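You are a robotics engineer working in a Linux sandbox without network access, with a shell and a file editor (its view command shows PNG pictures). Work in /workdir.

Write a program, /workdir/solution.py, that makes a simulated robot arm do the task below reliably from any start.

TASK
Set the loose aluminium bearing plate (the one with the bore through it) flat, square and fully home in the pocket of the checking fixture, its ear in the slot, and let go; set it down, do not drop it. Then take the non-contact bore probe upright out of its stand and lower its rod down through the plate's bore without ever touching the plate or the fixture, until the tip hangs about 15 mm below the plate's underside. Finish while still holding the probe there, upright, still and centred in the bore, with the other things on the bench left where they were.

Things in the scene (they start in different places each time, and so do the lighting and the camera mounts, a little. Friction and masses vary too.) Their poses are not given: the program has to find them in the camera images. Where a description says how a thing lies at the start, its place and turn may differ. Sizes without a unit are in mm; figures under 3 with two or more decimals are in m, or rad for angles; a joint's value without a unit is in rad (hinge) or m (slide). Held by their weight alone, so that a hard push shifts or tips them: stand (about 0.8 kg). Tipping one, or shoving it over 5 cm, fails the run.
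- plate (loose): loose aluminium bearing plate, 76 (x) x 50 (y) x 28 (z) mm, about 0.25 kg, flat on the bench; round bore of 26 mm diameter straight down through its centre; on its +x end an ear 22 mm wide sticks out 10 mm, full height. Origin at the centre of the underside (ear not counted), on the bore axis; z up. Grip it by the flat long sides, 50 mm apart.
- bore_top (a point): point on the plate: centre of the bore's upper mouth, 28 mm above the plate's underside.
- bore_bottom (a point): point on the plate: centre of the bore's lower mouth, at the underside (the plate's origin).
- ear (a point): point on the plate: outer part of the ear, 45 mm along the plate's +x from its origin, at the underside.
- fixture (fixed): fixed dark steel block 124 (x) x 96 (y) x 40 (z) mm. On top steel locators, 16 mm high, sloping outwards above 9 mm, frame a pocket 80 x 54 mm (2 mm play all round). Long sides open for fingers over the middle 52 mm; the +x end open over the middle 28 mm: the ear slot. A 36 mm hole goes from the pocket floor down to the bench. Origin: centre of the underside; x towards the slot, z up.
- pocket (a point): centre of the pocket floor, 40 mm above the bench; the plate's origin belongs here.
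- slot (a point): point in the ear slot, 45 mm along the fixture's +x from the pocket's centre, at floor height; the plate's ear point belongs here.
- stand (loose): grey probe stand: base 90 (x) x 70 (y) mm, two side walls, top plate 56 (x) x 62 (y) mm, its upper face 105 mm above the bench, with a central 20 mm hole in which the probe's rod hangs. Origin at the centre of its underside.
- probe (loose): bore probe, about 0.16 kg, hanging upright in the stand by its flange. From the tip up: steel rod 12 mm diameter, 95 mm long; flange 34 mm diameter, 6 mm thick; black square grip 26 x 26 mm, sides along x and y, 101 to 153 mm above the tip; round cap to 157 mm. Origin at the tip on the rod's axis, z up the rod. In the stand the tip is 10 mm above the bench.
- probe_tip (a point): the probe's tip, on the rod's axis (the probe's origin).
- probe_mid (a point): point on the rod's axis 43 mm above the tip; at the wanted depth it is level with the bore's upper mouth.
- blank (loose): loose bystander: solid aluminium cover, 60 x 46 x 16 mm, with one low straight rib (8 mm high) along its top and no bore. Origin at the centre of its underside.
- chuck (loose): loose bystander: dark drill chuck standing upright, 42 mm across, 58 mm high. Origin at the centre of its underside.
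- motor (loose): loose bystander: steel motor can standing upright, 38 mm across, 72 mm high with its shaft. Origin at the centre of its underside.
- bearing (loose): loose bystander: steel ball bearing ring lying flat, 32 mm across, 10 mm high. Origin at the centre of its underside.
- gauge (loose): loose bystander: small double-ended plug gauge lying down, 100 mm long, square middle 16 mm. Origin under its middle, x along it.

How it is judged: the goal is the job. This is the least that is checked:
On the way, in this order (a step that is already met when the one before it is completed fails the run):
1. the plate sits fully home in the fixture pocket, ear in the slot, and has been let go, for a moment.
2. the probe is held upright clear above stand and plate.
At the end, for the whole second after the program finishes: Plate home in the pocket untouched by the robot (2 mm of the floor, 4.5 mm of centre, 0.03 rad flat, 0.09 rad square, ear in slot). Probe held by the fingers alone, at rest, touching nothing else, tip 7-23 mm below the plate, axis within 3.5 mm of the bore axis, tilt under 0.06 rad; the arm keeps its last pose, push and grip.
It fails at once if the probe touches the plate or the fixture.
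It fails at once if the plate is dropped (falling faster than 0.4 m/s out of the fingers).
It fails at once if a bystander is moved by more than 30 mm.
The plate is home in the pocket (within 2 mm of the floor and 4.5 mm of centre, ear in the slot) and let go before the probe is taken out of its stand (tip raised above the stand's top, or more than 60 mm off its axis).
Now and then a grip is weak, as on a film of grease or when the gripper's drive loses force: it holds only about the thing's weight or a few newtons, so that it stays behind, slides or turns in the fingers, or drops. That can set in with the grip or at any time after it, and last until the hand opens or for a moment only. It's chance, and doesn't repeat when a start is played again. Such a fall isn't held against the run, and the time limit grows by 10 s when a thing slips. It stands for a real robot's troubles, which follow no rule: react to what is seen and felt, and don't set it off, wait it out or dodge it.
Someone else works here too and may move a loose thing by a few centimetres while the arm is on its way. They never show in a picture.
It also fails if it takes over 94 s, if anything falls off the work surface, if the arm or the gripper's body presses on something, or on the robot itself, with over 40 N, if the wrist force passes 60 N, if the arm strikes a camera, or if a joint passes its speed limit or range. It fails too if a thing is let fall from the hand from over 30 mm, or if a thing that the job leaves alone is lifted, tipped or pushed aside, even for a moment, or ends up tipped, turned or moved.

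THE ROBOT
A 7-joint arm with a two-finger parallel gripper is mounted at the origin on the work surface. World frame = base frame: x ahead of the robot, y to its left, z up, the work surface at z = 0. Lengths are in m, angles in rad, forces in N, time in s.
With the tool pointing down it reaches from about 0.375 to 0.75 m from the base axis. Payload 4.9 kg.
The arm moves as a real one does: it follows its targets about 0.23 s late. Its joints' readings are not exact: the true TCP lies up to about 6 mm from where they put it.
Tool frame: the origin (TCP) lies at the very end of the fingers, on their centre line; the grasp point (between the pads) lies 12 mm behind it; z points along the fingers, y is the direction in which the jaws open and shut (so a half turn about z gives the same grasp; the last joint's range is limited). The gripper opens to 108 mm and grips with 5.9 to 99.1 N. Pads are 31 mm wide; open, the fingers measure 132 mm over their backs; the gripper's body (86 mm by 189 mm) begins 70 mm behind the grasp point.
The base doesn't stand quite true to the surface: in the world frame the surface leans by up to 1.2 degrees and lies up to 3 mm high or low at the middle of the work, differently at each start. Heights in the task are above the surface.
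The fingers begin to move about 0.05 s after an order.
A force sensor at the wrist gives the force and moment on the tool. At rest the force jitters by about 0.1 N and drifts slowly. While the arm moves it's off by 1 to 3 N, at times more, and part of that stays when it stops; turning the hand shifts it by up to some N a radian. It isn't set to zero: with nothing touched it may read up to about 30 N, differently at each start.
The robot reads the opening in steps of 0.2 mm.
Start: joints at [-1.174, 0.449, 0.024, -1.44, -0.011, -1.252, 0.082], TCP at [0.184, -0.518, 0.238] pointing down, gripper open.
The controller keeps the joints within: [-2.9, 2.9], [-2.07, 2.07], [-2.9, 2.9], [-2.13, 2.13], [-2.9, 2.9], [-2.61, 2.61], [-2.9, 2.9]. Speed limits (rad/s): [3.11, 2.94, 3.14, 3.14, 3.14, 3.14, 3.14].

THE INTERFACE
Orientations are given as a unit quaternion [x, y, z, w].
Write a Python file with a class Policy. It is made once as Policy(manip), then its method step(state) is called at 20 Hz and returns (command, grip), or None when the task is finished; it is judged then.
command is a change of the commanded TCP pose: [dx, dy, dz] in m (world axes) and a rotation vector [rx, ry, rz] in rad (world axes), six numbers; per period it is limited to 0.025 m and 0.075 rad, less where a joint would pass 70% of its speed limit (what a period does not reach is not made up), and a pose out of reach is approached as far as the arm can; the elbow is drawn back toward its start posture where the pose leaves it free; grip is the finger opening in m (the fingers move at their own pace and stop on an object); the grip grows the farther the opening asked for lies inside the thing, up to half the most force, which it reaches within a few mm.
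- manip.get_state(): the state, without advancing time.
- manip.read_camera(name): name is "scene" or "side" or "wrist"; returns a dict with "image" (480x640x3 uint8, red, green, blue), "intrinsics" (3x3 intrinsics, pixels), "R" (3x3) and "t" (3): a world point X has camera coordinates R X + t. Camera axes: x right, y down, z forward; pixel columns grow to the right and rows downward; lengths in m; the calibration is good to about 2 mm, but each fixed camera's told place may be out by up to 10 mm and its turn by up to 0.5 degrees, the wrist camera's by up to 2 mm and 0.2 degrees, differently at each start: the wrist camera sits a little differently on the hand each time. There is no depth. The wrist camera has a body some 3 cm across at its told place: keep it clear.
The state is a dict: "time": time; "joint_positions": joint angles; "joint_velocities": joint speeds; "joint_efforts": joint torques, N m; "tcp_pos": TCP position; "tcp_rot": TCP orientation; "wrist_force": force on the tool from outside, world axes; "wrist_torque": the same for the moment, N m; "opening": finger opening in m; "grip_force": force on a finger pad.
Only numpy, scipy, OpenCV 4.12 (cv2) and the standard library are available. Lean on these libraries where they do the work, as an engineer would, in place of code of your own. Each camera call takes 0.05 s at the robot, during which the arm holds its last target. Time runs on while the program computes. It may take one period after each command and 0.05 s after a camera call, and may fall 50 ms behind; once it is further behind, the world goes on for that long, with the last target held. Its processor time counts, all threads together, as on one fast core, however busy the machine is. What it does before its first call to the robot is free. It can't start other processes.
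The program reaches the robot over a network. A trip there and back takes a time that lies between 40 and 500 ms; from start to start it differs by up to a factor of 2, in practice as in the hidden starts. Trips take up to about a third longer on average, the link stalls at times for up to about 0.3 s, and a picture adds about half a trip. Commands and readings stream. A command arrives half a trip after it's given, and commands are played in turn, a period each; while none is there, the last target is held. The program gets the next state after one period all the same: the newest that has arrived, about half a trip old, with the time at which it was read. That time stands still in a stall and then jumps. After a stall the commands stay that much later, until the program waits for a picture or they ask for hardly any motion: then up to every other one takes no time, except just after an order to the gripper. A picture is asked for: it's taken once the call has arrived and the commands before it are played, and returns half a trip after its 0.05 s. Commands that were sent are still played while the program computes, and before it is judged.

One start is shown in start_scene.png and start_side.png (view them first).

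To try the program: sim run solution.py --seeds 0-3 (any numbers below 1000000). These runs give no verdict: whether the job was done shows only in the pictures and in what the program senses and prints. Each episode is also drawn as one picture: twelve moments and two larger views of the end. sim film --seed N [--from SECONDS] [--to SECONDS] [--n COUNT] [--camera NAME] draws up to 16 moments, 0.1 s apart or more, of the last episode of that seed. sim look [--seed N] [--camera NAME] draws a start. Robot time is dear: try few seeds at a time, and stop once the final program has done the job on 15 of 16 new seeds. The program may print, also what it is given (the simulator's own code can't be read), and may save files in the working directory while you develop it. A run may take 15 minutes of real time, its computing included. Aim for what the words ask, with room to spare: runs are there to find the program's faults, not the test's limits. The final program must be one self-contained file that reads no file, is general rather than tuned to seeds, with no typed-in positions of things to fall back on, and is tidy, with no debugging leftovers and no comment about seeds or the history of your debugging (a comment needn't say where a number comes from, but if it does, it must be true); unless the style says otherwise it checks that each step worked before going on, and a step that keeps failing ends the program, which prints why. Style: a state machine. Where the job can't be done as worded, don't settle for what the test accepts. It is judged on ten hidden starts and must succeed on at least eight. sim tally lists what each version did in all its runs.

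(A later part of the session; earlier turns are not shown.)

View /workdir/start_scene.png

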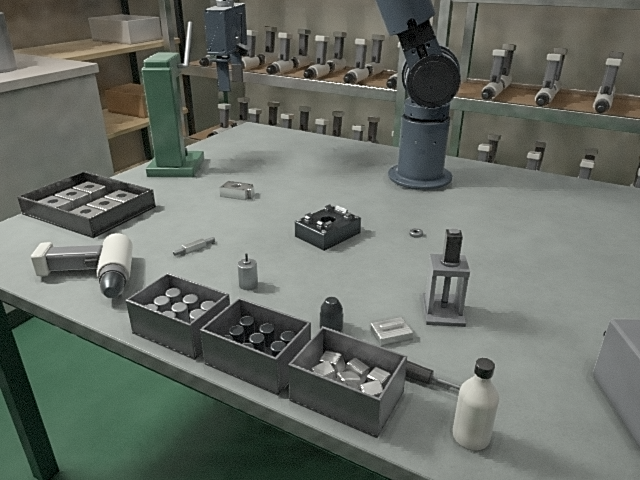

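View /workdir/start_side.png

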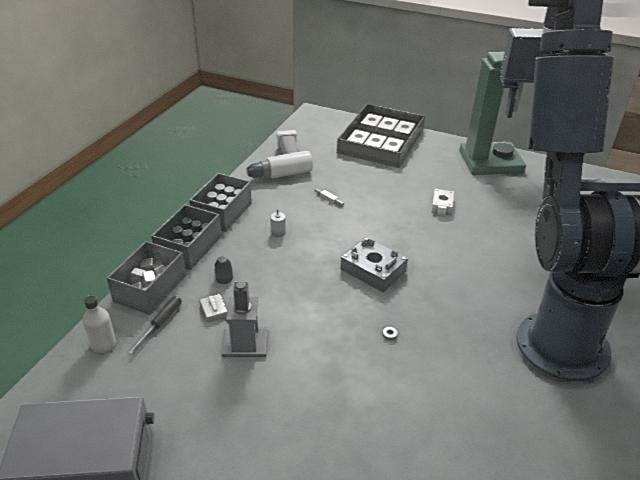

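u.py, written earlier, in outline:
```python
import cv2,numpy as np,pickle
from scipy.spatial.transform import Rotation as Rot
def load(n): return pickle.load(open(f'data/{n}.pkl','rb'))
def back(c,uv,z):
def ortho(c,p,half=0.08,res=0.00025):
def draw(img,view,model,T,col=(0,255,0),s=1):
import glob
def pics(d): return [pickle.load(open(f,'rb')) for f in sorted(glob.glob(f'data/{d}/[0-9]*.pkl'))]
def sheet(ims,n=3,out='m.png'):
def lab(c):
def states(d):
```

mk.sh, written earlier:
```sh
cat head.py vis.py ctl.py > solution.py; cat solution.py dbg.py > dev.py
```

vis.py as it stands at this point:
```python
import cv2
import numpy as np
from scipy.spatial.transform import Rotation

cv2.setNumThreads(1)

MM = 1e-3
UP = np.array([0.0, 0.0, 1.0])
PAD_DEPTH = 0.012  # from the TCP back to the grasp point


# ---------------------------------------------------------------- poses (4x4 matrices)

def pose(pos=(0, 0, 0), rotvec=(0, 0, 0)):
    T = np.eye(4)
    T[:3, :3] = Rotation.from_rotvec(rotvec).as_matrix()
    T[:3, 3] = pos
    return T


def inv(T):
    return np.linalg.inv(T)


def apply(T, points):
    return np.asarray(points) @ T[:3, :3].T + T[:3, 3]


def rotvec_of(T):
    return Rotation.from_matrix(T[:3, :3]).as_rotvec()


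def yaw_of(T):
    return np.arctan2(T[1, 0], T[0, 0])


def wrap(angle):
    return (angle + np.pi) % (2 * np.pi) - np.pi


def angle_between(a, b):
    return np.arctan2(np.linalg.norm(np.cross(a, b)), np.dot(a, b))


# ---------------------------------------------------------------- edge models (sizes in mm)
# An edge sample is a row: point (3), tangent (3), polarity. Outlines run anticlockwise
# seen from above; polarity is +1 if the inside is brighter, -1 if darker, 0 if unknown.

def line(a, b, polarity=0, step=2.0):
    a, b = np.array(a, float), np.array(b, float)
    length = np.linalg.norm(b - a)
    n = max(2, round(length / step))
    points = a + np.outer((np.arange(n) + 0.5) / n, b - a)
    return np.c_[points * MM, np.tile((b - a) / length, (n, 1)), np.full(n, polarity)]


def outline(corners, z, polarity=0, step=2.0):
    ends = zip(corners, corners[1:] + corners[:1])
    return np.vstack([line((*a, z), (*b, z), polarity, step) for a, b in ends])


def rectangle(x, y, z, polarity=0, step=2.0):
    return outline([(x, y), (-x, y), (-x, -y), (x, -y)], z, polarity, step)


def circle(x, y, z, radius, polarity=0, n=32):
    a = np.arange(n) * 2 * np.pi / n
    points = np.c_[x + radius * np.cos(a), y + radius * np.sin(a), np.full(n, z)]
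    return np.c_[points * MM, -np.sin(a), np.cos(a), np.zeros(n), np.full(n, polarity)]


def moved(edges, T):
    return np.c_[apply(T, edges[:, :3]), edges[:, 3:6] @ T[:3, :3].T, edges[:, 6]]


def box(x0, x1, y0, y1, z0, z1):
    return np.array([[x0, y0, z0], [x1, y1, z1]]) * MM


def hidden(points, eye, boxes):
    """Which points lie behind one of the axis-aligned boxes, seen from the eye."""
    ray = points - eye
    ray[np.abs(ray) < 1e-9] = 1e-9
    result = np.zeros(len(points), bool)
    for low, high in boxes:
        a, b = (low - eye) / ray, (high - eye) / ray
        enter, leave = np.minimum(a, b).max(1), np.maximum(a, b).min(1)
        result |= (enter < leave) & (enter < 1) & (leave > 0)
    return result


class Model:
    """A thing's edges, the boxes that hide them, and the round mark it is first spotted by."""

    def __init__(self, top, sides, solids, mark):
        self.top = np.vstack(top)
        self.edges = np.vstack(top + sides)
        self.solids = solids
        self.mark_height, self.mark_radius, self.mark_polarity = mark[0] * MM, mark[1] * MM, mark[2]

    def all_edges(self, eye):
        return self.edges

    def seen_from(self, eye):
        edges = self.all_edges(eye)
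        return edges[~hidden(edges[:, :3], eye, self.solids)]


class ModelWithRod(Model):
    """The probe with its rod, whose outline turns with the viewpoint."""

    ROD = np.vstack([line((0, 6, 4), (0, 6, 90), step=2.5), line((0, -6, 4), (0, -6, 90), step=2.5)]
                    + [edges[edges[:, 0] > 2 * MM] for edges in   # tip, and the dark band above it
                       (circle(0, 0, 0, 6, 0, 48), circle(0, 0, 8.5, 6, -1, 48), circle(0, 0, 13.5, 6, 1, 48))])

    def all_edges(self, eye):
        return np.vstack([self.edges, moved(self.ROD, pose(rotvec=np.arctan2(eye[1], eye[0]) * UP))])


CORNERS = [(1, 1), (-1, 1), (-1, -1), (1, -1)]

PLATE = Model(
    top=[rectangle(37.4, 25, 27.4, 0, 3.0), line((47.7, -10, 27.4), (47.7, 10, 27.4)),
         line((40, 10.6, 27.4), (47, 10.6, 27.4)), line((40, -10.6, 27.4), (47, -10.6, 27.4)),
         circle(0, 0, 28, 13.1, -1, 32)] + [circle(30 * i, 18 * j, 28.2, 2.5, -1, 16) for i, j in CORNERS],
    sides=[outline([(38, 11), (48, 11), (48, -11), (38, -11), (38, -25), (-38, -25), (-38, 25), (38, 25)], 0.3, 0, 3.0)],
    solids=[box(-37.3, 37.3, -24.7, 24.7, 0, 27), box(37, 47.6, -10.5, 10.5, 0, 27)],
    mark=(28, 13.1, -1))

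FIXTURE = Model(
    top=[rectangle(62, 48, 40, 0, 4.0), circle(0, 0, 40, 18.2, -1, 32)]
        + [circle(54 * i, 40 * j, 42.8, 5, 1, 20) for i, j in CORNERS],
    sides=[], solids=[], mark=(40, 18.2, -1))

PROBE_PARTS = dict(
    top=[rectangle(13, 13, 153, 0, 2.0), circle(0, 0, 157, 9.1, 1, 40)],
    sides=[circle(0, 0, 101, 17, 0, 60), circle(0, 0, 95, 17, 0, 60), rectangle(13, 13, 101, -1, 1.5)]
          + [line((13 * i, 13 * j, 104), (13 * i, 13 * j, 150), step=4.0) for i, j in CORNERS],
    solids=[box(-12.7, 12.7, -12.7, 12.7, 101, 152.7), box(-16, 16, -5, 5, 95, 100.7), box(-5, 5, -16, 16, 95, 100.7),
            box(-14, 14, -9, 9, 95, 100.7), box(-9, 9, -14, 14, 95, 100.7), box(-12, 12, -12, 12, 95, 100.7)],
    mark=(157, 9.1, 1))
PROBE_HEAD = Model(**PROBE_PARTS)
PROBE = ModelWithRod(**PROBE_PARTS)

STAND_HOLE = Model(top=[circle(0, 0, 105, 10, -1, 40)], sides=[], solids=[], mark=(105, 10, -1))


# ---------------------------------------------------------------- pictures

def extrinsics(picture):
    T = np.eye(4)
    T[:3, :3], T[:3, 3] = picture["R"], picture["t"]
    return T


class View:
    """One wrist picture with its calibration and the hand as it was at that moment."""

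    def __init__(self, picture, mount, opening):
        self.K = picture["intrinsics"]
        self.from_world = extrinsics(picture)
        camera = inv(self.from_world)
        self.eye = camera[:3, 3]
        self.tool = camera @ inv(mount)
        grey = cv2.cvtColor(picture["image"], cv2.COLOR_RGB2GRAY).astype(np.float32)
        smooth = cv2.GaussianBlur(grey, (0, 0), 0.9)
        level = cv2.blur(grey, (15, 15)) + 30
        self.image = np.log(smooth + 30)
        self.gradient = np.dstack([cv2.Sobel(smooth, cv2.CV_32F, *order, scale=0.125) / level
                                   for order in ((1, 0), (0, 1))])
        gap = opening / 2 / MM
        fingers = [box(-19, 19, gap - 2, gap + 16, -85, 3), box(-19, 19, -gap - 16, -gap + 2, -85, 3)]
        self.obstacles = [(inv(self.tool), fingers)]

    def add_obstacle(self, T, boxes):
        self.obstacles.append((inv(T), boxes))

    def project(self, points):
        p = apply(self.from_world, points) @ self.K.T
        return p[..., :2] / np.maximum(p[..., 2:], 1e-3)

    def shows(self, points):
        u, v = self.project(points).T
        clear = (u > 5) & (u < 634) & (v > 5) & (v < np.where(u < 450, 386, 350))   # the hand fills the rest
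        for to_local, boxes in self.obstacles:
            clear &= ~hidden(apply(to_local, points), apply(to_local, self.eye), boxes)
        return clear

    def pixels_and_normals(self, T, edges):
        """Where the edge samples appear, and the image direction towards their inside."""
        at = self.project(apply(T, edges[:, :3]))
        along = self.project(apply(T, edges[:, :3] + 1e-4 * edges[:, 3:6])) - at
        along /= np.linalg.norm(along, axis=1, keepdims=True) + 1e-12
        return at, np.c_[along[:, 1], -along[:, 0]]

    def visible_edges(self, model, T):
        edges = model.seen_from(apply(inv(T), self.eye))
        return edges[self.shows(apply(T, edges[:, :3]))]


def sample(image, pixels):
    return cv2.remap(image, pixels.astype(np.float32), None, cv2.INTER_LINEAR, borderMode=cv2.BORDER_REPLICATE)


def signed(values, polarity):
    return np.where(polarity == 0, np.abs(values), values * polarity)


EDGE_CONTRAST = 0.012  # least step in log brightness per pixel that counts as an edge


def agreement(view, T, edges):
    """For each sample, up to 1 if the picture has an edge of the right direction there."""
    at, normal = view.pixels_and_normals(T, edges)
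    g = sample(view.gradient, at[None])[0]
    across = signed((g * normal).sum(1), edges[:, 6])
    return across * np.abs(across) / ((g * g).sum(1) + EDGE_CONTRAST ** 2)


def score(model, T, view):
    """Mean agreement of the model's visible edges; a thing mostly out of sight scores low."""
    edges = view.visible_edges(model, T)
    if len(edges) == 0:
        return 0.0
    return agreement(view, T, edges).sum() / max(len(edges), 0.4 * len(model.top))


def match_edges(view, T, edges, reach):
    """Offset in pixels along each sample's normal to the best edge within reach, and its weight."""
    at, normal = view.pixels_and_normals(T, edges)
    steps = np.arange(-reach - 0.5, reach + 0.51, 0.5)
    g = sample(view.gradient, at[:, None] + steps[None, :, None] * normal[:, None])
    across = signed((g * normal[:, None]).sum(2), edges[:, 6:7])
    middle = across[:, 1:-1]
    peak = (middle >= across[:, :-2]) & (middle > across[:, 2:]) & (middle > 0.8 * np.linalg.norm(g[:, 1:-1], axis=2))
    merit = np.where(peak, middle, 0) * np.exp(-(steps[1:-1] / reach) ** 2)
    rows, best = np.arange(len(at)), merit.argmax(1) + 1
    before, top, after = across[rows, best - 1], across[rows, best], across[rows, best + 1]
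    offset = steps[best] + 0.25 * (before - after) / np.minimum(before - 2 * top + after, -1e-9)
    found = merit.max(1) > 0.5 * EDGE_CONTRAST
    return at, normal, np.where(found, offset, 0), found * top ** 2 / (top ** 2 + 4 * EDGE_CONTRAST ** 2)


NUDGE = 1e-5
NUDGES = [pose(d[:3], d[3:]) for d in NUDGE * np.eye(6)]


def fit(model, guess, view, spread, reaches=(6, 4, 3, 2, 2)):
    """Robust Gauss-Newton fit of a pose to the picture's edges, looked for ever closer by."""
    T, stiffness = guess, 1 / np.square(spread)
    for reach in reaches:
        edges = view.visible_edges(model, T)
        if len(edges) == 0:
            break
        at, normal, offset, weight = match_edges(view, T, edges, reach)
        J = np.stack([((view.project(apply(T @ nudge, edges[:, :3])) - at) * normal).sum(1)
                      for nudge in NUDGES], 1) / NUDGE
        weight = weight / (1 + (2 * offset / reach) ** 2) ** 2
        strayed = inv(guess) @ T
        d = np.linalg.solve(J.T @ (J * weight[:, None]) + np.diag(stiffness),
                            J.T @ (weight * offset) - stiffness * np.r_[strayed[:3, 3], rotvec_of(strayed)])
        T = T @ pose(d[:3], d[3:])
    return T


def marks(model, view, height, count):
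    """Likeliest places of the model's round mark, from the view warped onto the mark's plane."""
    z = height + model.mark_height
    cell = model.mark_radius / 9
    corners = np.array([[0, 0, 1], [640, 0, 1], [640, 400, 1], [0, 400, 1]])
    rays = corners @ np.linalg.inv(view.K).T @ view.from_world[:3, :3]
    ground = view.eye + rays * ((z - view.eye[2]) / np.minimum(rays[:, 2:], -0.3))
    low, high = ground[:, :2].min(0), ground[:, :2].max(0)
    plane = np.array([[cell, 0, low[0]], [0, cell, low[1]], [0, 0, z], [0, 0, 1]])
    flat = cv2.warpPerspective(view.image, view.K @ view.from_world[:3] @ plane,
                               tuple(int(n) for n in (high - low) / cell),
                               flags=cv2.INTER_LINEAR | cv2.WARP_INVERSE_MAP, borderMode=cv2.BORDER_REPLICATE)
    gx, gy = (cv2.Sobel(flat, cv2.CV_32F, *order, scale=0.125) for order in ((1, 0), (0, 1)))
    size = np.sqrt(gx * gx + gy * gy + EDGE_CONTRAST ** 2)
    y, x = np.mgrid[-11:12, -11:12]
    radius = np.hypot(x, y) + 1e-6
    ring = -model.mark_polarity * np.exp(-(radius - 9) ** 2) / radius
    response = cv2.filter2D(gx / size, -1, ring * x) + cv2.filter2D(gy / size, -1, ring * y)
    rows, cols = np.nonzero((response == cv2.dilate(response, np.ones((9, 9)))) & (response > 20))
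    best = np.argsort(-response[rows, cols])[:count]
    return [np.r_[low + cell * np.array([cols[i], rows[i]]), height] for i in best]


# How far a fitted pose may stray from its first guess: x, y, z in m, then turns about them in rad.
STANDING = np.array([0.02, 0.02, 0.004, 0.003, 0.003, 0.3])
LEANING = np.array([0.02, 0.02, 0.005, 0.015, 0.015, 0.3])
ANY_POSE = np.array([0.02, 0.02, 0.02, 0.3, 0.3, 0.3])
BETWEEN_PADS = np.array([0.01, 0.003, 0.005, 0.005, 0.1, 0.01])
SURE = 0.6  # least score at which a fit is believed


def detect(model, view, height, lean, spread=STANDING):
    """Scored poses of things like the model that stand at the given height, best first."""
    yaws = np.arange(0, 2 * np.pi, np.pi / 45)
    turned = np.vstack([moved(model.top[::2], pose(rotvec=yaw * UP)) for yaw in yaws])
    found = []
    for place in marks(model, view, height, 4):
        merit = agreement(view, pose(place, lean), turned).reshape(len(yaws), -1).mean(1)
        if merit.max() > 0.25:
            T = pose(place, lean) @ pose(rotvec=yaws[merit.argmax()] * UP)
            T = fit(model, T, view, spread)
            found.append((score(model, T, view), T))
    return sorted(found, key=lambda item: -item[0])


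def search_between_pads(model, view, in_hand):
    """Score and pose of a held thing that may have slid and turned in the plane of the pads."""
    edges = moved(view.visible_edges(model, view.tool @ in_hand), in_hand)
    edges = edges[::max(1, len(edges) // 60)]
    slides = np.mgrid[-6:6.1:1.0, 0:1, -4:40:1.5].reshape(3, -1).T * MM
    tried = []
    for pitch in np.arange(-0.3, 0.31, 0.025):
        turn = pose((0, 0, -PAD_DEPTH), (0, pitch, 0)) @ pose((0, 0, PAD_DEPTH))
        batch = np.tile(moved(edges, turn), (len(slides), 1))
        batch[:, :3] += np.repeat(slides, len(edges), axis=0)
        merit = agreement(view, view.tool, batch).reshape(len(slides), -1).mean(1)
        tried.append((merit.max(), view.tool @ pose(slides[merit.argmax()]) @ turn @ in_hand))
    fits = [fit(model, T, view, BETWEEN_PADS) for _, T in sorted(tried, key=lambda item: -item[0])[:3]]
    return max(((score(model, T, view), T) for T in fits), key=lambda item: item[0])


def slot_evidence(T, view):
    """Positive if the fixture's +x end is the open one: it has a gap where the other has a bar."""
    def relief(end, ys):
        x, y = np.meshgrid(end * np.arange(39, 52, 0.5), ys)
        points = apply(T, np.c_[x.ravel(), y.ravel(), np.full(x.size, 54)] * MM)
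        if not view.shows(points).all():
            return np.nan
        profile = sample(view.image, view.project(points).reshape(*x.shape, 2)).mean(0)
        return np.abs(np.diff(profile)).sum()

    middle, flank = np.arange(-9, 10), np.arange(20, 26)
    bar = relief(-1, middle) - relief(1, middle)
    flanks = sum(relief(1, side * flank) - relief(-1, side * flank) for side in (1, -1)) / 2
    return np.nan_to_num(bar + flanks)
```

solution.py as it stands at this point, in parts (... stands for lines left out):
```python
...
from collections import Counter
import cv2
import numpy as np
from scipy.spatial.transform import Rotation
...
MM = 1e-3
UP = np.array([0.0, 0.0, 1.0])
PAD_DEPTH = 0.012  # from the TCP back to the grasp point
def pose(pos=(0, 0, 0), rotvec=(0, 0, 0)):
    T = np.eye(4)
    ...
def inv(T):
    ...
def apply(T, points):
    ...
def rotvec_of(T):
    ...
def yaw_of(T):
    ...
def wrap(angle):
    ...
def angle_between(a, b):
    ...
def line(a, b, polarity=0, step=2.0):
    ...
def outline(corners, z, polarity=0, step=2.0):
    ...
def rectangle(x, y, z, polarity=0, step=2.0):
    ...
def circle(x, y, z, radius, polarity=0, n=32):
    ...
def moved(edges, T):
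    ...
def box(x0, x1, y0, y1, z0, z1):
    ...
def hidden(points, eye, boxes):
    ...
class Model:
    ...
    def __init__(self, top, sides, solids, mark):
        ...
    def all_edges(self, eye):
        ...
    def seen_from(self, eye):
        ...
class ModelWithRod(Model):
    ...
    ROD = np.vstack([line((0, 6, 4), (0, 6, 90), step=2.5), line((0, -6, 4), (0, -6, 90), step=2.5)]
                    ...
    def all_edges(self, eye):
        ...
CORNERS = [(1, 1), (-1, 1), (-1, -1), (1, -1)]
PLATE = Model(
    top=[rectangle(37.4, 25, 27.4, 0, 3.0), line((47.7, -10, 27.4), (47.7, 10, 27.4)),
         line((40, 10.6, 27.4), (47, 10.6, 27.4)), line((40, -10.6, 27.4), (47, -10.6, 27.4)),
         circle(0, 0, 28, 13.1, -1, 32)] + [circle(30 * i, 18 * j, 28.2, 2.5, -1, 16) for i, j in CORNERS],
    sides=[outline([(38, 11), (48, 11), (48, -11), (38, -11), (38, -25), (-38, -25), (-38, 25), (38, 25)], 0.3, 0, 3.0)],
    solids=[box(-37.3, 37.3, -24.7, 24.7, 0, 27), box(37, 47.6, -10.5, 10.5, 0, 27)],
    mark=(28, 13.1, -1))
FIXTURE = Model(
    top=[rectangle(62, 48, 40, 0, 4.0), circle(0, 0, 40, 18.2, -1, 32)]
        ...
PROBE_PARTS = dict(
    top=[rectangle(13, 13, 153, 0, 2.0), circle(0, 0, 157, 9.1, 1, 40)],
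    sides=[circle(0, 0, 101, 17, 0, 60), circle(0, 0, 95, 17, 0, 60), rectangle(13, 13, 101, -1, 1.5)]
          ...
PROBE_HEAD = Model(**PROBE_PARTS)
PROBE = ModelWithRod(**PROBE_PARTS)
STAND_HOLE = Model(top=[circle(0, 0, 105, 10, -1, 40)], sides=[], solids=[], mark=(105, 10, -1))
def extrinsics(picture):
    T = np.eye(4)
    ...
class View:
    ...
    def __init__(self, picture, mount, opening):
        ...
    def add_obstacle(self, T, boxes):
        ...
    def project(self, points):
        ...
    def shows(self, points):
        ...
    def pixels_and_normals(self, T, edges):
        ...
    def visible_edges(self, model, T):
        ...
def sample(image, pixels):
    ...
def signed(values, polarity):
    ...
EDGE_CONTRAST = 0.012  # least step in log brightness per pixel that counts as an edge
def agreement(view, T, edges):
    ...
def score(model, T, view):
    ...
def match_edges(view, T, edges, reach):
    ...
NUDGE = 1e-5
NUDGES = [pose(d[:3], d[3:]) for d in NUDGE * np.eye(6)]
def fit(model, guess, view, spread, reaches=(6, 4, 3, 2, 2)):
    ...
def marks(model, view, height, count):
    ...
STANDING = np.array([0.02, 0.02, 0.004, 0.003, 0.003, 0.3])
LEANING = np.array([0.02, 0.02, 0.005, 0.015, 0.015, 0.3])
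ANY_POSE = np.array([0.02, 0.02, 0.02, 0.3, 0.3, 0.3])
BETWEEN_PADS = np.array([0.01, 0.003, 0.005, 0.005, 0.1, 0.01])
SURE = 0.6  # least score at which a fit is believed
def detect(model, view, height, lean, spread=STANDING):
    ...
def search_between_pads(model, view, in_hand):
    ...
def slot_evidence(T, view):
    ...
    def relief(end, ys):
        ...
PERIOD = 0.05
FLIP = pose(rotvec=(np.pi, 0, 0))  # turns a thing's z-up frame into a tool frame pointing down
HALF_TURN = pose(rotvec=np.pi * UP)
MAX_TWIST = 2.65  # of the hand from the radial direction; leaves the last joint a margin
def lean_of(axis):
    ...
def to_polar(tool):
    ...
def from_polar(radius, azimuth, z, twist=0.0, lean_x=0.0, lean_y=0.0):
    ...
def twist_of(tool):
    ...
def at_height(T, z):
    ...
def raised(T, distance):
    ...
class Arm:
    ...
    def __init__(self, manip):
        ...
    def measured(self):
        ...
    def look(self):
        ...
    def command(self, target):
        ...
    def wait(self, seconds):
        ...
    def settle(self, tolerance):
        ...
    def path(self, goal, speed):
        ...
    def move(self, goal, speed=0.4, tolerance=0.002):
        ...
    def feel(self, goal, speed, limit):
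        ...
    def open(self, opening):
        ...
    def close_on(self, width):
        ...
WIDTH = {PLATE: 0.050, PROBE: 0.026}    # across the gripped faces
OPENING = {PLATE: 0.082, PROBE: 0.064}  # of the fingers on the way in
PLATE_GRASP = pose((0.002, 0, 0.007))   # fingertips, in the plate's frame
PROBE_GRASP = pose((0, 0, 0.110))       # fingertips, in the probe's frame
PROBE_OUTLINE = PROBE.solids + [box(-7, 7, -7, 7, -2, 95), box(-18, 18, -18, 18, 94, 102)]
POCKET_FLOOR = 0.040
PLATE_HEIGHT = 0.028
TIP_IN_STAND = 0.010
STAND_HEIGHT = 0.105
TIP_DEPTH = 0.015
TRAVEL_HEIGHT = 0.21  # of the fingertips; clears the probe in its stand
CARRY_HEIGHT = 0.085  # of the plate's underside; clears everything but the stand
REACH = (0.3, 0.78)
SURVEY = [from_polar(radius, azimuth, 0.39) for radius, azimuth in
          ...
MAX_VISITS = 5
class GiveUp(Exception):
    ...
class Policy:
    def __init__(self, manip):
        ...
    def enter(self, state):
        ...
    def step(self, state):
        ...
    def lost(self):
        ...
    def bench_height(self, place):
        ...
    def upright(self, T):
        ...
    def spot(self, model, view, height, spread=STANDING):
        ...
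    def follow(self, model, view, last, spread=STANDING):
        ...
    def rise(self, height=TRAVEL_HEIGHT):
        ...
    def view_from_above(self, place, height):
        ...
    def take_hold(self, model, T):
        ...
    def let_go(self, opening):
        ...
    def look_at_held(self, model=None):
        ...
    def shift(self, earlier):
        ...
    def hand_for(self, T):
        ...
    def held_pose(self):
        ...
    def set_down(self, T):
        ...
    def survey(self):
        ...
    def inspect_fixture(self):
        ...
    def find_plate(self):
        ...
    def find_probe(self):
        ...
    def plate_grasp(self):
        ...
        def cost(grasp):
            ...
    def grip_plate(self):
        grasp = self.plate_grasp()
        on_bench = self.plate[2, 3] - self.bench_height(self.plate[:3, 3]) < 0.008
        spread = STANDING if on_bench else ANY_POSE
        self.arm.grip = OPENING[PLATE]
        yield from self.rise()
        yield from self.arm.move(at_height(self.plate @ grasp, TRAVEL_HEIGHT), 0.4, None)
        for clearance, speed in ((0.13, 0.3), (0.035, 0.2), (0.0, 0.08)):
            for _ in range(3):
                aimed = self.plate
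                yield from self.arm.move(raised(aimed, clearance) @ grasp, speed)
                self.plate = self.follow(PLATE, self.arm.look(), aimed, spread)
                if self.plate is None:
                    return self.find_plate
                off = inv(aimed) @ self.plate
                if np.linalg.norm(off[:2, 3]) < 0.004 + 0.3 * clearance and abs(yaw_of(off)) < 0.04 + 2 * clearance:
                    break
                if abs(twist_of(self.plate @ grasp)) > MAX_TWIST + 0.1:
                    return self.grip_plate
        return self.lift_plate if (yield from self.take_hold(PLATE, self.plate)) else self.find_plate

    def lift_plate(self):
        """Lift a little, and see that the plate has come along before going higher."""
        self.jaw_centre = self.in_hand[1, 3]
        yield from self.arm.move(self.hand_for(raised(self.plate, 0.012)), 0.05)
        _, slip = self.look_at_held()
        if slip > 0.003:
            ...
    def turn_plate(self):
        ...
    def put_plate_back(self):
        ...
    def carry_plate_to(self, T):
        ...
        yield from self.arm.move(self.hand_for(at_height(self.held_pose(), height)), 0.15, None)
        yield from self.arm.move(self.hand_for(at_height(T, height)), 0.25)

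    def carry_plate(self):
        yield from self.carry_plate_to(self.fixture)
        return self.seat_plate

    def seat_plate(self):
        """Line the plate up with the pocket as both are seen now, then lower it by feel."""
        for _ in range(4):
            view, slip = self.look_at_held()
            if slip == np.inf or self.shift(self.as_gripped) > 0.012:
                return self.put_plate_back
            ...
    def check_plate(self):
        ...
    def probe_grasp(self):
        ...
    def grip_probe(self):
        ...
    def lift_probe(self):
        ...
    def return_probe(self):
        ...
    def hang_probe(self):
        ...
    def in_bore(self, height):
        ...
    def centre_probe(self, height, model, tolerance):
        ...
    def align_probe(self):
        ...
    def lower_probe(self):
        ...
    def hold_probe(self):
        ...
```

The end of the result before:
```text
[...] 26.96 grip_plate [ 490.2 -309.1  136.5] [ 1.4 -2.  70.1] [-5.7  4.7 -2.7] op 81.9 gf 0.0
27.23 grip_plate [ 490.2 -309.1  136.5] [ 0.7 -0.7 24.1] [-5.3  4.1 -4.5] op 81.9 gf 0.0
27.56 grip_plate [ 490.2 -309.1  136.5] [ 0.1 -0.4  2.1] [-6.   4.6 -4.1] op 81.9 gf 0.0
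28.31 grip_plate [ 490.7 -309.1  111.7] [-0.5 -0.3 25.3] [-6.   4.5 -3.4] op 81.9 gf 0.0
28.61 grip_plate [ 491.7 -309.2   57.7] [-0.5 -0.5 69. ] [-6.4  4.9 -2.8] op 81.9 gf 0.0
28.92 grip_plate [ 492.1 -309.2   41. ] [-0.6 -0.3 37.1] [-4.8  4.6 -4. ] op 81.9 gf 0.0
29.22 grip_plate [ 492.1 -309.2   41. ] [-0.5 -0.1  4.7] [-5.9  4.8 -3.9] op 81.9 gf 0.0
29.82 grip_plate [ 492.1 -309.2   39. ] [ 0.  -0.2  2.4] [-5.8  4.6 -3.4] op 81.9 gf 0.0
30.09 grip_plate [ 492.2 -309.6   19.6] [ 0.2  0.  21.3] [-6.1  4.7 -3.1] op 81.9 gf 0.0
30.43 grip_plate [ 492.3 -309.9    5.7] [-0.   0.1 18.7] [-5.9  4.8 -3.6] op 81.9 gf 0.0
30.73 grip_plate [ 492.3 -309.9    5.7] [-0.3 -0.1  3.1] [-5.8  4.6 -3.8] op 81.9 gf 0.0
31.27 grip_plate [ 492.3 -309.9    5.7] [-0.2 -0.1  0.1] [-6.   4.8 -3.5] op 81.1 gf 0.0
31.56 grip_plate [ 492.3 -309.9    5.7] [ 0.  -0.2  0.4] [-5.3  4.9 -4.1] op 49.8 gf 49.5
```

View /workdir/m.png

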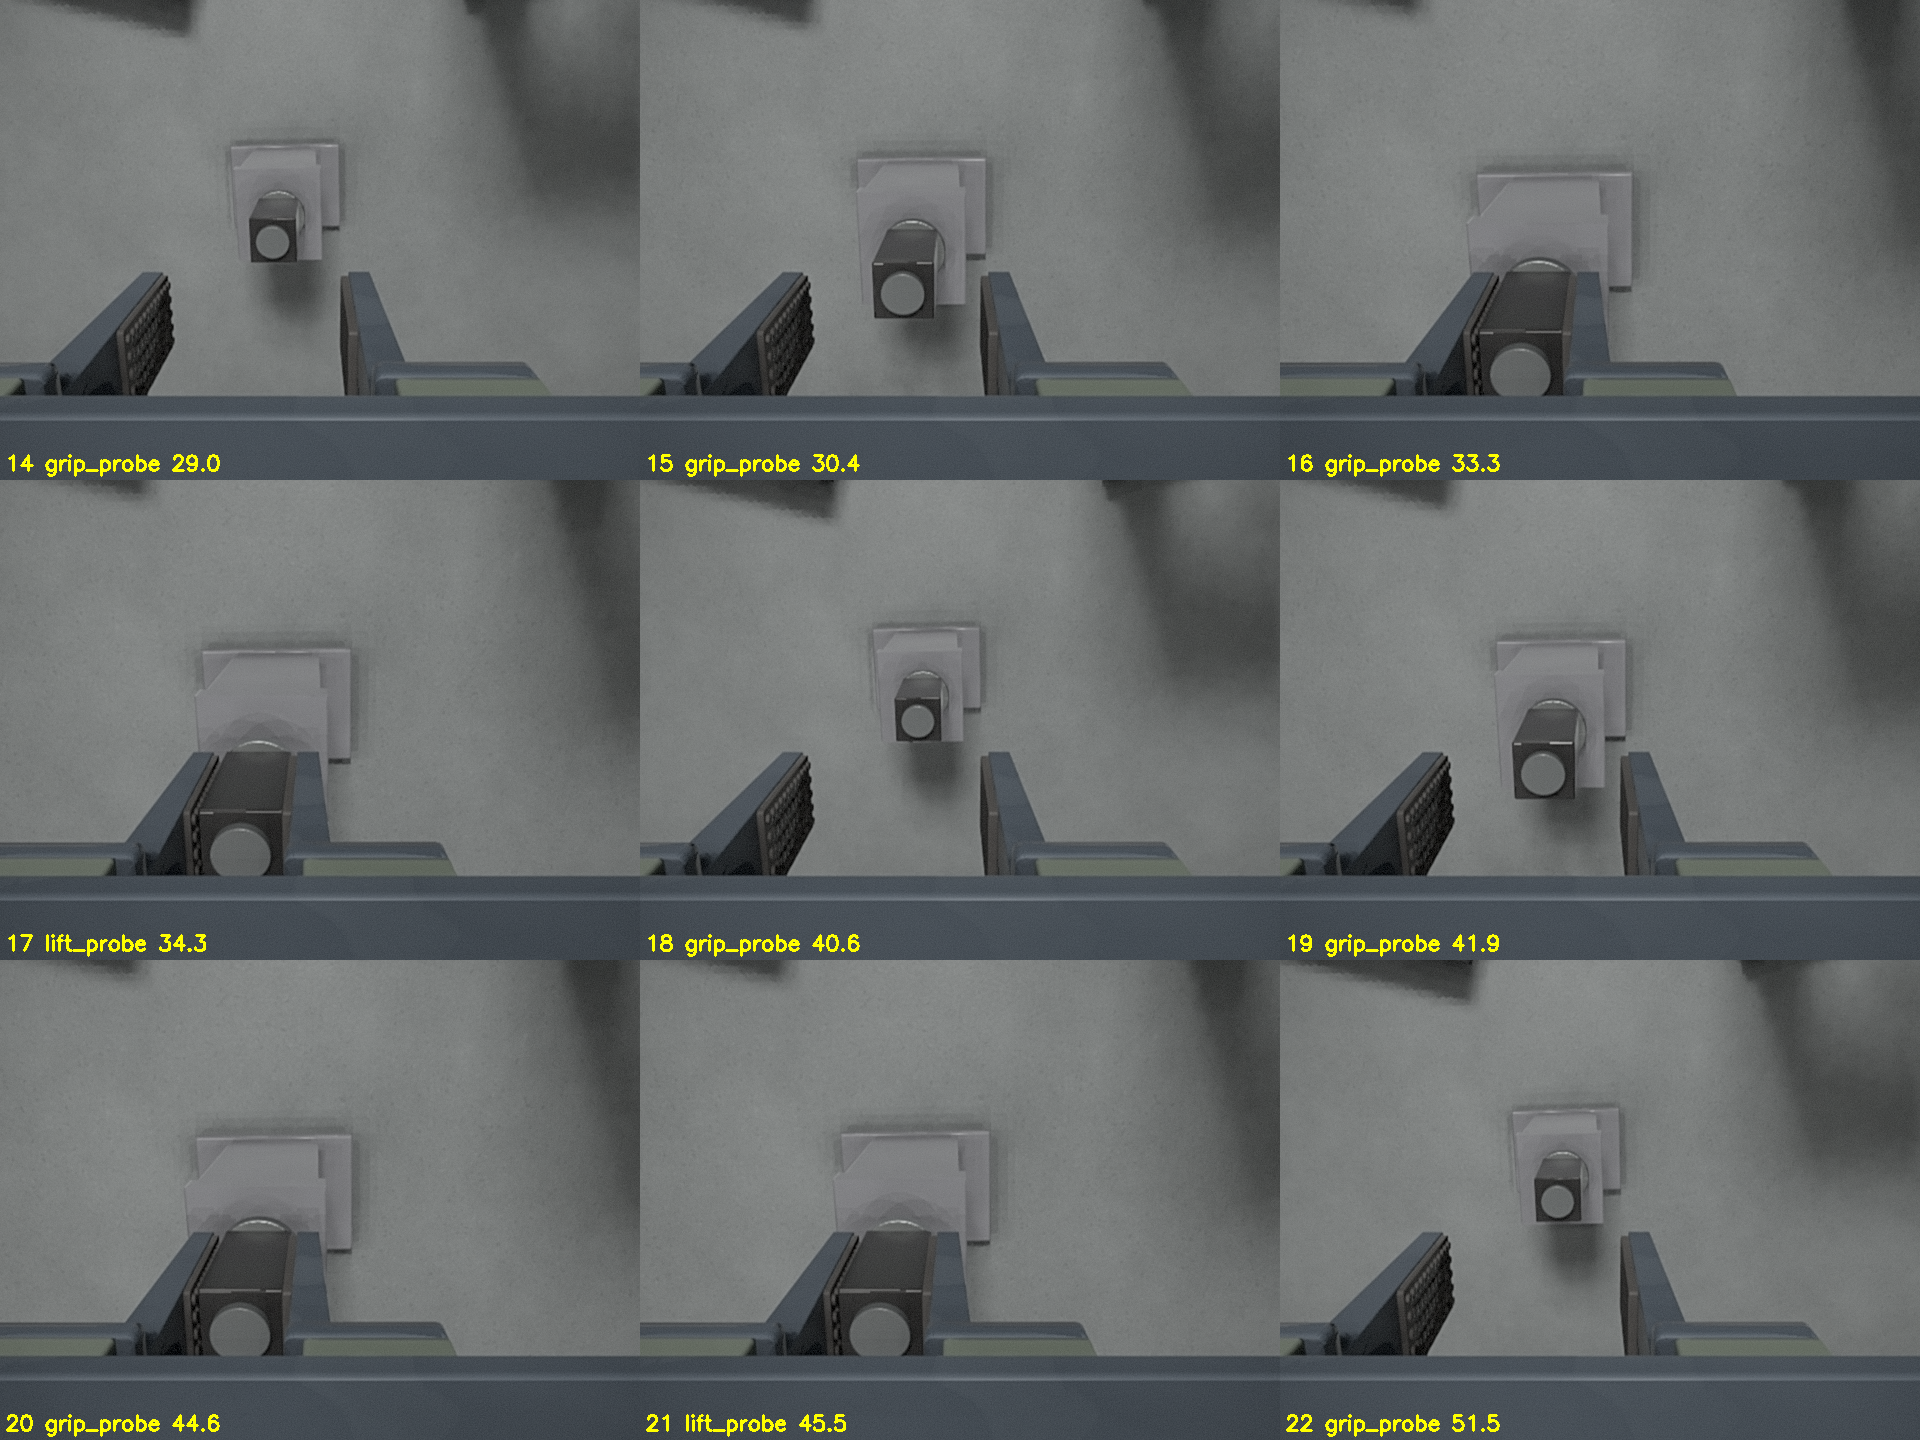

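```bash
cd /workdir; cat > t5.py <<'E'
from u import *
import re,sys
import solution as S
from solution import *
def logged(d):
    for l in open(f'data/{d}/log.txt'):
        m=re.match(r'\s+#(\d+) (\w+) (\S+) W \[(.*?)\] yaw (\S+) n \[(.*?)\]',l)
        if m and float(m[3])>.7:
            n=np.r_[np.array(m[6].split(),float)*1e-3,1]
            yield int(m[1]),m[2],pose(np.array(m[4].split(),float)*1e-3,lean_of(n))@pose(rotvec=float(m[5])*UP)
def view(d,n,g):
    c=pickle.load(open(f'data/{d}/{n:02d}.pkl','rb'));v=View(c,c['mount'],c['st']['opening'])
    grey=cv2.cvtColor(c['image'],cv2.COLOR_RGB2GRAY).astype(np.float32)
    lin=(grey/255+.04)**g;sm=cv2.GaussianBlur(lin,(0,0),.9);lev=cv2.blur(lin,(15,15))*g*1.2
    v.gradient=np.dstack([cv2.Sobel(sm,cv2.CV_32F,*o,scale=.125)/lev for o in ((1,0),(0,1))]);return v,c['tag']
SP=STANDING*[1,1,3,.1,.1,1]
if __name__=='__main__':
 for g in (1,1.6,2.2):
  print('gamma',g)
  for d in ['r005','r006','r007','r008','r009','r010']:
    L=list(logged(d));F=[T for n,m,T in L if m=='fix'][-1];o=[];q=[];f=[]
    for n,m,T in L:
        v,tag=view(d,n,g)
        if m=='plate' and tag.split()[1] in('check_plate','align_probe','lower_probe'):
            T[:3,:3]=F[:3,:3];P=fit(PLATE,T,v,SP);v.add_obstacle(P,PLATE.solids);o.append((inv(fit(FIXTURE,F,v,SP))@P)[2,3]*1e3-40)
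        if m=='fix' and n>=4:f.append(fit(FIXTURE,T,v,SP)[2,3]*1e3)
        if m=='head' and tag.split()[1] in('survey','grip_probe'): 
            q.append(fit(PROBE_HEAD,pose(T[:3,3],lean_of(F[:3,2]))@pose(rotvec=yaw_of(T)*UP),v,SP)[2,3]*1e3)
    print(d,np.round(o,1),np.round(q[:4],1),np.round(f,1))
E
python3 t5.py
```

```text
gamma 1
r005 [2.  3.6 6.7 4. ] [3.4 4.3 6. ] [2.9 2.  2.5]
r006 [3.  3.5 5.1 4.2] [-1.8 -1.3  1.4] [-0.2  0.1  0. ]
r007 [2.4] [ 5.3 11.2 12.2  8.5] [1.  2.1 2.1]
r008 [1.2 2.6 4.3 2.8] [-5.   0.3  1.4] [-3.  -4.  -3.7]
r009 [1.4 5.1 5.9 2.8] [0.2 3.2 5.3] [1.6 1.  0.9]
r010 [1.3 3.  4.4 2. ] [1.4 2.7 4.9] [1.5 0.8 0.8]
gamma 1.6
r005 [2.  4.  6.6 4. ] [3.4 4.3 6.1] [2.9 2.  2.5]
r006 [2.9 3.2 4.7 4.1] [-1.5 -0.9  1.7] [-0.1  0.1  0. ]
r007 [1.7] [ 5.5 11.2 12.1  8.4] [1.1 2.2 2.2]
r008 [1.1 2.5 3.8 2.7] [-4.8  0.2  1.6] [-3.  -4.  -3.7]
r009 [1.  4.7 6.2 2.4] [0.1 3.2 5.5] [1.6 1.  1. ]
r010 [1.2 2.5 4.1 2. ] [1.1 2.9 5.1] [1.6 0.8 0.8]
gamma 2.2
r005 [2.1 4.1 6.4 4. ] [3.2 4.5 6.2] [2.9 2.1 2.5]
r006 [2.8 3.1 4.6 3.9] [-1.5 -0.7  1.9] [-0.   0.2  0.1]
r007 [1.5] [ 6.1 11.2 12.   8.2] [1.2 2.3 2.3]
r008 [0.8 2.6 3.5 2.6] [-4.4  0.3  1.7] [-3.1 -3.9 -3.6]
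r009 [0.8 4.4 5.7 2.2] [0.1 3.3 5.6] [1.7 1.  1. ]
r010 [1.1 2.2 3.8 1.9] [1.  2.9 5.3] [1.6 0.8 0.8]
```

```bash
cd /workdir; cat > t6.py <<'E'
from t5 import *
from scipy.optimize import least_squares
def L(a,b,n=25,pol=0): return line(a,b,pol,np.linalg.norm(np.subtract(a,b))/n)
def bundle(make,p0,items,names,solids,free,sig=.02):
    p=np.array(p0,float);n=len(p);G=max(g for g,_,_ in items)+1
    x=np.r_[p,np.zeros(len(free)*G)]
    def Ts(x):
        D=np.zeros((G,6));D[:,free]=x[n:].reshape(G,-1)
        return [T@pose(D[g,:3]*1e-3,D[g,3:]*.01) for g,T,v in items]
    for reach in (5,3,2,2):
        E=make(x[:n]);obs=[]
        for T,(g,_,v) in zip(Ts(x),items):
            ok=~hidden(E[:,:3],apply(inv(T),v.eye),solids)&v.shows(apply(T,E[:,:3]))
            at,nn,o,w=match_edges(v,T,E[ok],reach);obs.append((ok,at+nn*o[:,None],nn,np.sqrt(w)))
        def f(x):
            E=make(x[:n])
            return np.concatenate([((v.project(apply(T,E[ok,:3]))-q)*nn).sum(1)*w for T,(_,_,v),(ok,q,nn,w) in zip(Ts(x),items,obs)]+[(x[:n]-p)*sig])
        r=least_squares(f,x,loss='soft_l1',f_scale=.4,max_nfev=12);x=r.x
    sd=np.sqrt(np.diag(np.linalg.pinv(r.jac.T@r.jac)))*.4
    print({k:(round(float(a),2),round(float(b),2)) for k,a,b in zip(names.split(),x,sd)},np.median(abs(r.fun)));return x[n:].reshape(G,-1)
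def plate(p):
    X,X2,Y,ex,ey,R,hx,hy,hr,hz,bx,by,bex=p;z=27.5
    return np.vstack([L((X,Y,z),(-X2,Y,z)),L((-X2,Y,z),(-X2,-Y,z)),L((-X2,-Y,z),(X,-Y,z)),L((X,-Y,z),(X,Y,z)),L((ex,-ey,z),(ex,ey,z),10),L((ex,ey,z),(40,ey,z),5),L((40,-ey,z),(ex,-ey,z),5),circle(0,0,28,R,-1,40)]+[circle(hx*i,hy*j,hz,hr,-1,12) for i,j in CORNERS])
items=[];pit=[]
for gi,d in enumerate(['r005','r006','r007','r008','r009','r010']):
    Lg=list(logged(d));F=[T for n,m,T in Lg if m=='fix'][-1]
    for n,m,T in Lg:
        v,tag=view(d,n,1);tag=tag.split()[1]
        if m=='plate' and tag in('check_plate','align_probe','lower_probe'):
            if tag!='check_plate': v.add_obstacle([B for k,mm,B in Lg if k==n and mm in('probe','head')][0],PROBE_OUTLINE)
            v2=view(d,n,1)[0];v2.obstacles=v.obstacles+[(inv(T),PLATE.solids)]
            F2=fit(FIXTURE,F,v2,SP);print(d,tag,round(F2[2,3]*1e3,1),round(fit(PLATE,T,v,SP)[2,3]*1e3-40,1),end='; ')
            o=inv(F)@T;items.append((len(items),F@pose((o[0,3],o[1,3],.04),yaw_of(o)*UP),v))
        if m=='head' and tag in('survey','grip_probe') and n<(18 if d=='r007' else 99):
            pit.append((gi,v,pose(T[:3,3],lean_of(F[:3,2]))@pose(rotvec=yaw_of(T)*UP),tag))
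    print()
bundle(plate,[37.4,37.4,25,47.7,10.6,13.1,30,18,2.5,28.2,38,25,48],items,'X X2 Y ex ey R hx hy hr hz',PLATE.solids,[0,1,5])
def prb(p):
    a,R,cz,fr,fz,b=p
    return np.vstack([L((a,a,153),(-a,a,153),15),L((-a,a,153),(-a,-a,153),15),L((-a,-a,153),(a,-a,153),15),L((a,-a,153),(a,a,153),15),circle(0,0,cz,R,1,40),circle(0,0,fz,fr,0,40)]+[L((b*i,b*j,103),(b*i,b*j,151),15) for i,j in CORNERS])
it=[]
for g in range(6):
    q=[x for x in pit if x[0]==g and x[3]=='grip_probe'];it+=[(g,q[-1][2],x[1]) for x in q]
print(bundle(prb,[13,9.1,157,17,101,13],it,'a R cz fr fz b',PROBE.solids,[0,1,2,5]))
E
OMP_NUM_THREADS=1 python3 t6.py
```

```text
r005 check_plate 2.8 4.8; r005 align_probe 1.6 6.4; r005 align_probe 1.9 8.4; r005 lower_probe 2.1 6.0; 
r006 check_plate 0.2 3.2; r006 align_probe -0.2 6.4; r006 align_probe 0.0 5.1; r006 lower_probe -0.4 3.6; 
r007 check_plate 1.2 3.8; 
r008 check_plate -3.3 -1.4; r008 align_probe -3.0 0.7; r008 align_probe -3.0 1.5; r008 lower_probe -3.1 -0.3; 
r009 check_plate 1.3 2.7; r009 align_probe 0.5 7.5; r009 align_probe 0.9 7.4; r009 lower_probe 1.0 4.6; 
r010 check_plate 1.3 2.6; r010 align_probe 1.4 5.2; r010 align_probe 1.1 5.4; r010 lower_probe 1.0 2.9; 
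{'X': (37.73, 0.03), 'X2': (36.86, 0.04), 'Y': (25.48, 0.01), 'ex': (47.99, 0.03), 'ey': (11.01, 0.02), 'R': (13.24, 0.01), 'hx': (30.1, 0.02), 'hy': (18.06, 0.02), 'hr': (2.53, 0.01), 'hz': (27.79, 0.08)} 0.26547433050826835
{'a': (12.91, 0.01), 'R': (9.11, 0.01), 'cz': (157.87, 0.06), 'fr': (16.16, 0.04), 'fz': (100.99, 0.22), 'b': (13.0, 20.0)} 0.19878521917623043
[[ 1.68  -1.05   3.346  0.222]
 [ 1.594 -1.303  2.964  0.259]
 [ 0.038  0.129  0.872  0.411]
 [ 0.56  -0.156  1.775  0.103]
 [ 0.763  0.869  2.723  1.105]
 [ 1.082  2.059  3.908  1.015]]
```

```bash
cd /workdir; python3 - <<'E'
s=open('vis.py').read()
a=s.index("    top=[rectangle(37.4"); b=s.index("    sides=[outline([(38, 11)")
s=s[:a]+'''    top=[outline([(37.7, 25.4), (-37, 25.4), (-37, -25.4), (37.7, -25.4)], 27.5, 0, 3.0),
         line((48, -10, 27.5), (48, 10, 27.5)),
         line((40, 11, 27.5), (47, 11, 27.5)), line((40, -11, 27.5), (47, -11, 27.5)),
         circle(0, 0, 28, 13.25, -1, 32)] + [circle(30.1 * i, 18.05 * j, 28, 2.5, -1, 16) for i, j in CORNERS],
'''+s[b:]
s=s.replace("rectangle(13, 13, 153, 0, 2.0), circle(0, 0, 157, 9.1, 1, 40)","rectangle(12.85, 12.85, 153, 0, 2.0), circle(0, 0, 157.5, 9.05, 1, 40)").replace("circle(0, 0, 101, 17, 0, 60)","circle(0, 0, 101, 16.3, 0, 60)")
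s=s.replace("box(-12.7, 12.7, -12.7, 12.7, 101, 152.7), box(-16, 16, -5, 5","box(-12.6, 12.6, -12.6, 12.6, 101, 152.7), box(-16, 16, -5, 5")
s=s.replace("weight = weight / (1 + (2 * offset / reach) ** 2) ** 2","weight = SAMPLE_WEIGHT * weight / (1 + (2 * offset / reach) ** 2) ** 2")
s=s.replace("NUDGE = 1e-5\n","SAMPLE_WEIGHT = 0.15  # per square pixel; low because the samples along an edge share their errors\nNUDGE = 1e-5\n")
s=s.replace("BETWEEN_PADS = np.array([0.01, 0.003, 0.005, 0.005, 0.1, 0.01])","BETWEEN_PADS = np.array([0.01, 0.003, 0.005, 0.001, 0.05, 0.002])")
s=s.replace("LEANING = np.array([0.02, 0.02, 0.005, 0.015, 0.015, 0.3])","LEANING = np.array([0.02, 0.02, 0.01, 0.03, 0.03, 0.3])").replace("STANDING = np.array([0.02, 0.02, 0.004,","STANDING = np.array([0.02, 0.02, 0.007,")
open('vis.py','w').write(s)
E
sh mk.sh; cat > t7.py <<'E'
from t5 import *
for d in ['r005','r006','r007','r008','r009','r010']:
    Lg=list(logged(d));F=[T for n,m,T in Lg if m=='fix'][-1];print(d,'F',round(F[2,3]*1e3,1))
    for n,m,T in Lg:
        c=pickle.load(open(f'data/{d}/{n:02d}.pkl','rb'));v=View(c,c['mount'],c['st']['opening']);tag=c['tag'].split()[1]
        if tag=='survey':continue
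        H=inv(v.tool)@T
        if m=='plate' and tag in('check_plate','align_probe','lower_probe'):
            if tag!='check_plate': v.add_obstacle([B for k,mm,B in Lg if k==n and mm in('probe','head')][0],PROBE_OUTLINE)
            P=fit(PLATE,T,v,STANDING);print('   pocket',tag,(inv(F)@P)[:3,3]*1e3,round(score(PLATE,P,v),2))
        elif m=='head' and tag=='grip_probe': P=fit(PROBE_HEAD,T,v,STANDING);print('   stand',P[:3,3]*1e3,round(score(PROBE_HEAD,P,v),2))
        elif m in('head','probe') or (m=='plate' and tag in('lift_plate','seat_plate')):
            k=round(yaw_of(H@FLIP)/(np.pi/2));G=pose((0,0,H[2,3]))@FLIP@pose(rotvec=-k*np.pi/2*UP)
            if k%2 and m!='plate': G=pose((0,0,H[2,3]))@FLIP
            M={'head':PROBE_HEAD,'probe':PROBE,'plate':PLATE}[m]
            if m=='plate':G[:3,3]=H[:3,3]
            P=fit(M,v.tool@G,v,BETWEEN_PADS,(8,6,4,3,2,2));H=inv(v.tool)@P;print('   hand',m,tag,H[:3,3]*1e3,H[:2,2]*1e3,round(score(M,P,v),2))
E
python3 t7.py
```

```text
r005 F 2.4
   hand plate lift_plate [-2.072 -1.524  8.371] [-14.206   0.002] 0.89
   hand plate seat_plate [-1.637 -1.494  7.452] [-5.473 -0.003] 0.77
   hand plate seat_plate [-1.803 -1.501  7.896] [-7.804 -0.002] 0.91
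   pocket check_plate [-0.125 -0.34  40.328] 0.94
   stand [ 529.355 -394.38     5.219] 0.81
   stand [ 530.026 -394.548    7.665] 0.88
   hand head lift_probe [ -0.478  -1.644 105.744] [15.158 -0.041] 0.85
   hand probe lift_probe [ -0.787  -1.655 105.945] [16.7   -0.032] 0.74
   hand probe align_probe [ -0.804  -2.079 107.53 ] [11.341  0.097] 0.71
   pocket align_probe [-0.264  0.175 40.931] 0.94
   hand probe align_probe [ -0.735  -1.975 107.436] [11.195  0.066] 0.78
   pocket align_probe [-0.053 -0.245 42.286] 0.92
   hand head lower_probe [ -0.435  -1.492 105.201] [16.29  -0.033] 0.8
   pocket lower_probe [-0.238 -0.496 40.706] 0.91
r006 F -0.0
   hand plate lift_plate [-2.142 -0.013  7.498] [-3.416 -0.007] 0.84
   hand plate seat_plate [-2.06   0.177  8.277] [-19.769  -0.01 ] 0.91
   hand plate seat_plate [-2.041  0.16   8.295] [-20.668  -0.014] 0.92
   pocket check_plate [ 0.118 -0.409 40.874] 0.96
   stand [ 381.472 -242.818    2.066] 0.86
   stand [ 382.017 -242.84     4.205] 0.81
   hand head lift_probe [ -0.056   0.061 106.37 ] [ 8.694 -0.007] 0.8
   hand probe lift_probe [ -0.404   0.001 107.161] [ 9.561 -0.076] 0.79
   hand probe align_probe [ -0.161  -0.006 106.977] [8.755 0.   ] 0.76
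   pocket align_probe [ 0.136 -0.709 42.255] 0.96
   hand probe align_probe [ -0.132  -0.096 107.698] [6.862 0.032] 0.78
   pocket align_probe [ 0.116 -0.535 41.7  ] 0.95
   hand head lower_probe [  0.642   0.281 106.042] [ 7.064 -0.016] 0.8
   pocket lower_probe [ 0.079 -0.457 40.784] 0.96
r007 F 2.1
   hand plate lift_plate [-2.49  -0.403  8.554] [5.975 0.004] 0.91
   hand plate seat_plate [-2.559 -0.422  9.9  ] [-7.349 -0.002] 0.9
   hand plate seat_plate [-2.541 -0.404  9.669] [-4.651 -0.01 ] 0.93
   pocket check_plate [-0.517  0.105 39.535] 0.96
   stand [ 412.294 -405.823   10.642] 0.78
   stand [ 412.191 -406.365   12.015] 0.78
   hand head lift_probe [  0.367  -0.46  109.001] [ 0.811 -0.013] 0.82
   stand [ 412.053 -407.148    8.891] 0.83
   stand [ 412.015 -408.269   12.476] 0.77
   hand head lift_probe [  0.623  -0.537 108.455] [ 2.23  -0.017] 0.82
   stand [ 411.965 -408.725    9.016] 0.85
   stand [ 411.791 -409.995   12.342] 0.78
   hand head lift_probe [  0.207  -0.325 122.749] [ 0.529 -0.009] 0.92
   hand head lift_probe [  0.237  -0.364 122.996] [-0.525 -0.01 ] 0.92
   hand head lift_probe [  0.137  -0.27  122.404] [ 2.176 -0.01 ] 0.92
   stand [ 412.456 -408.901    9.752] 0.77
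   stand [ 412.209 -410.276   12.488] 0.77
   hand head lift_probe [ -0.29   -0.453 109.888] [ 3.054 -0.012] 0.8
   stand [ 411.981 -410.827    9.857] 0.79
   stand [ 411.679 -411.824   12.308] 0.78
   hand head lift_probe [  0.16   -0.512 109.699] [-0.134 -0.016] 0.82
r008 F -3.7
   hand plate lift_plate [1.151 0.587 8.678] [ 6.362 -0.008] 0.8
   hand plate lift_plate [-2.272  0.484  8.36 ] [-5.433 -0.013] 0.85
   hand plate seat_plate [-2.077  0.55   8.065] [-12.48   -0.012] 0.86
   hand plate seat_plate [-2.072  0.546  8.276] [-17.902  -0.015] 0.92
   pocket check_plate [-0.473 -0.437 40.266] 0.97
   stand [617.047 337.005   1.223] 0.87
   stand [617.385 337.036   1.9  ] 0.86
   hand head lift_probe [  0.862   0.481 108.152] [-0.151  0.007] 0.8
   hand probe lift_probe [ -0.085   0.592 107.325] [8.177 0.013] 0.71
   hand probe align_probe [ -0.057   0.658 107.232] [7.398 0.016] 0.75
   pocket align_probe [-0.4   -0.676 41.569] 0.95
   hand probe align_probe [  0.081   0.653 107.356] [ 6.904 -0.032] 0.78
   pocket align_probe [-0.321 -0.628 41.819] 0.97
   hand head lower_probe [ -0.086   0.632 107.216] [8.346 0.019] 0.84
   pocket lower_probe [-0.36  -0.408 40.628] 0.97
r009 F 1.0
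   hand plate lift_plate [-2.053 -1.533  7.323] [-1.001 -0.011] 0.82
   hand plate seat_plate [-1.843 -1.479  6.602] [ 2.555 -0.016] 0.91
   hand plate seat_plate [-2.007 -1.469  7.316] [-3.172 -0.016] 0.95
   pocket check_plate [-0.435  0.285 40.899] 0.97
   stand [ 486.221 -389.302    5.766] 0.84
   stand [ 486.446 -389.765    6.788] 0.86
   hand head lift_probe [ -0.02   -1.508 106.655] [ 9.4   -0.034] 0.93
   hand probe lift_probe [ -0.332  -1.506 106.439] [12.13 -0.08] 0.71
   hand probe align_probe [ -0.618  -1.751 108.063] [ 7.853 -0.09 ] 0.76
   pocket align_probe [-0.548  0.454 42.221] 0.97
   hand probe align_probe [ -0.429  -1.769 108.358] [ 5.545 -0.122] 0.81
   pocket align_probe [-0.381  0.249 42.644] 0.97
   hand head lower_probe [  0.016  -1.692 107.825] [ 4.063 -0.04 ] 0.78
   pocket lower_probe [-0.511  0.205 40.918] 0.98
r010 F 0.8
   hand plate lift_plate [-2.146  0.829  7.769] [-8.846  0.003] 0.78
   hand plate seat_plate [-1.89   0.952  7.762] [-6.846 -0.008] 0.8
   hand plate seat_plate [-1.924  0.939  7.855] [-8.975 -0.015] 0.91
   pocket check_plate [-0.052 -0.142 39.588] 0.94
   stand [ 526.105 -300.808    6.12 ] 0.9
   stand [ 526.276 -300.819    7.647] 0.87
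   hand head lift_probe [ -0.483   0.571 107.715] [ 8.352 -0.014] 0.82
   hand probe lift_probe [ -0.166   0.737 107.106] [ 8.489 -0.056] 0.78
   hand probe align_probe [  0.016   0.878 106.149] [10.462 -0.039] 0.74
   pocket align_probe [ 0.297 -0.465 41.059] 0.94
   hand probe align_probe [  0.077   0.857 106.475] [ 9.085 -0.052] 0.79
   pocket align_probe [ 0.224 -0.419 40.968] 0.9
   hand head lower_probe [  0.162   0.903 106.051] [ 9.656 -0.009] 0.75
   pocket lower_probe [-0.077 -0.326 39.637] 0.92
```

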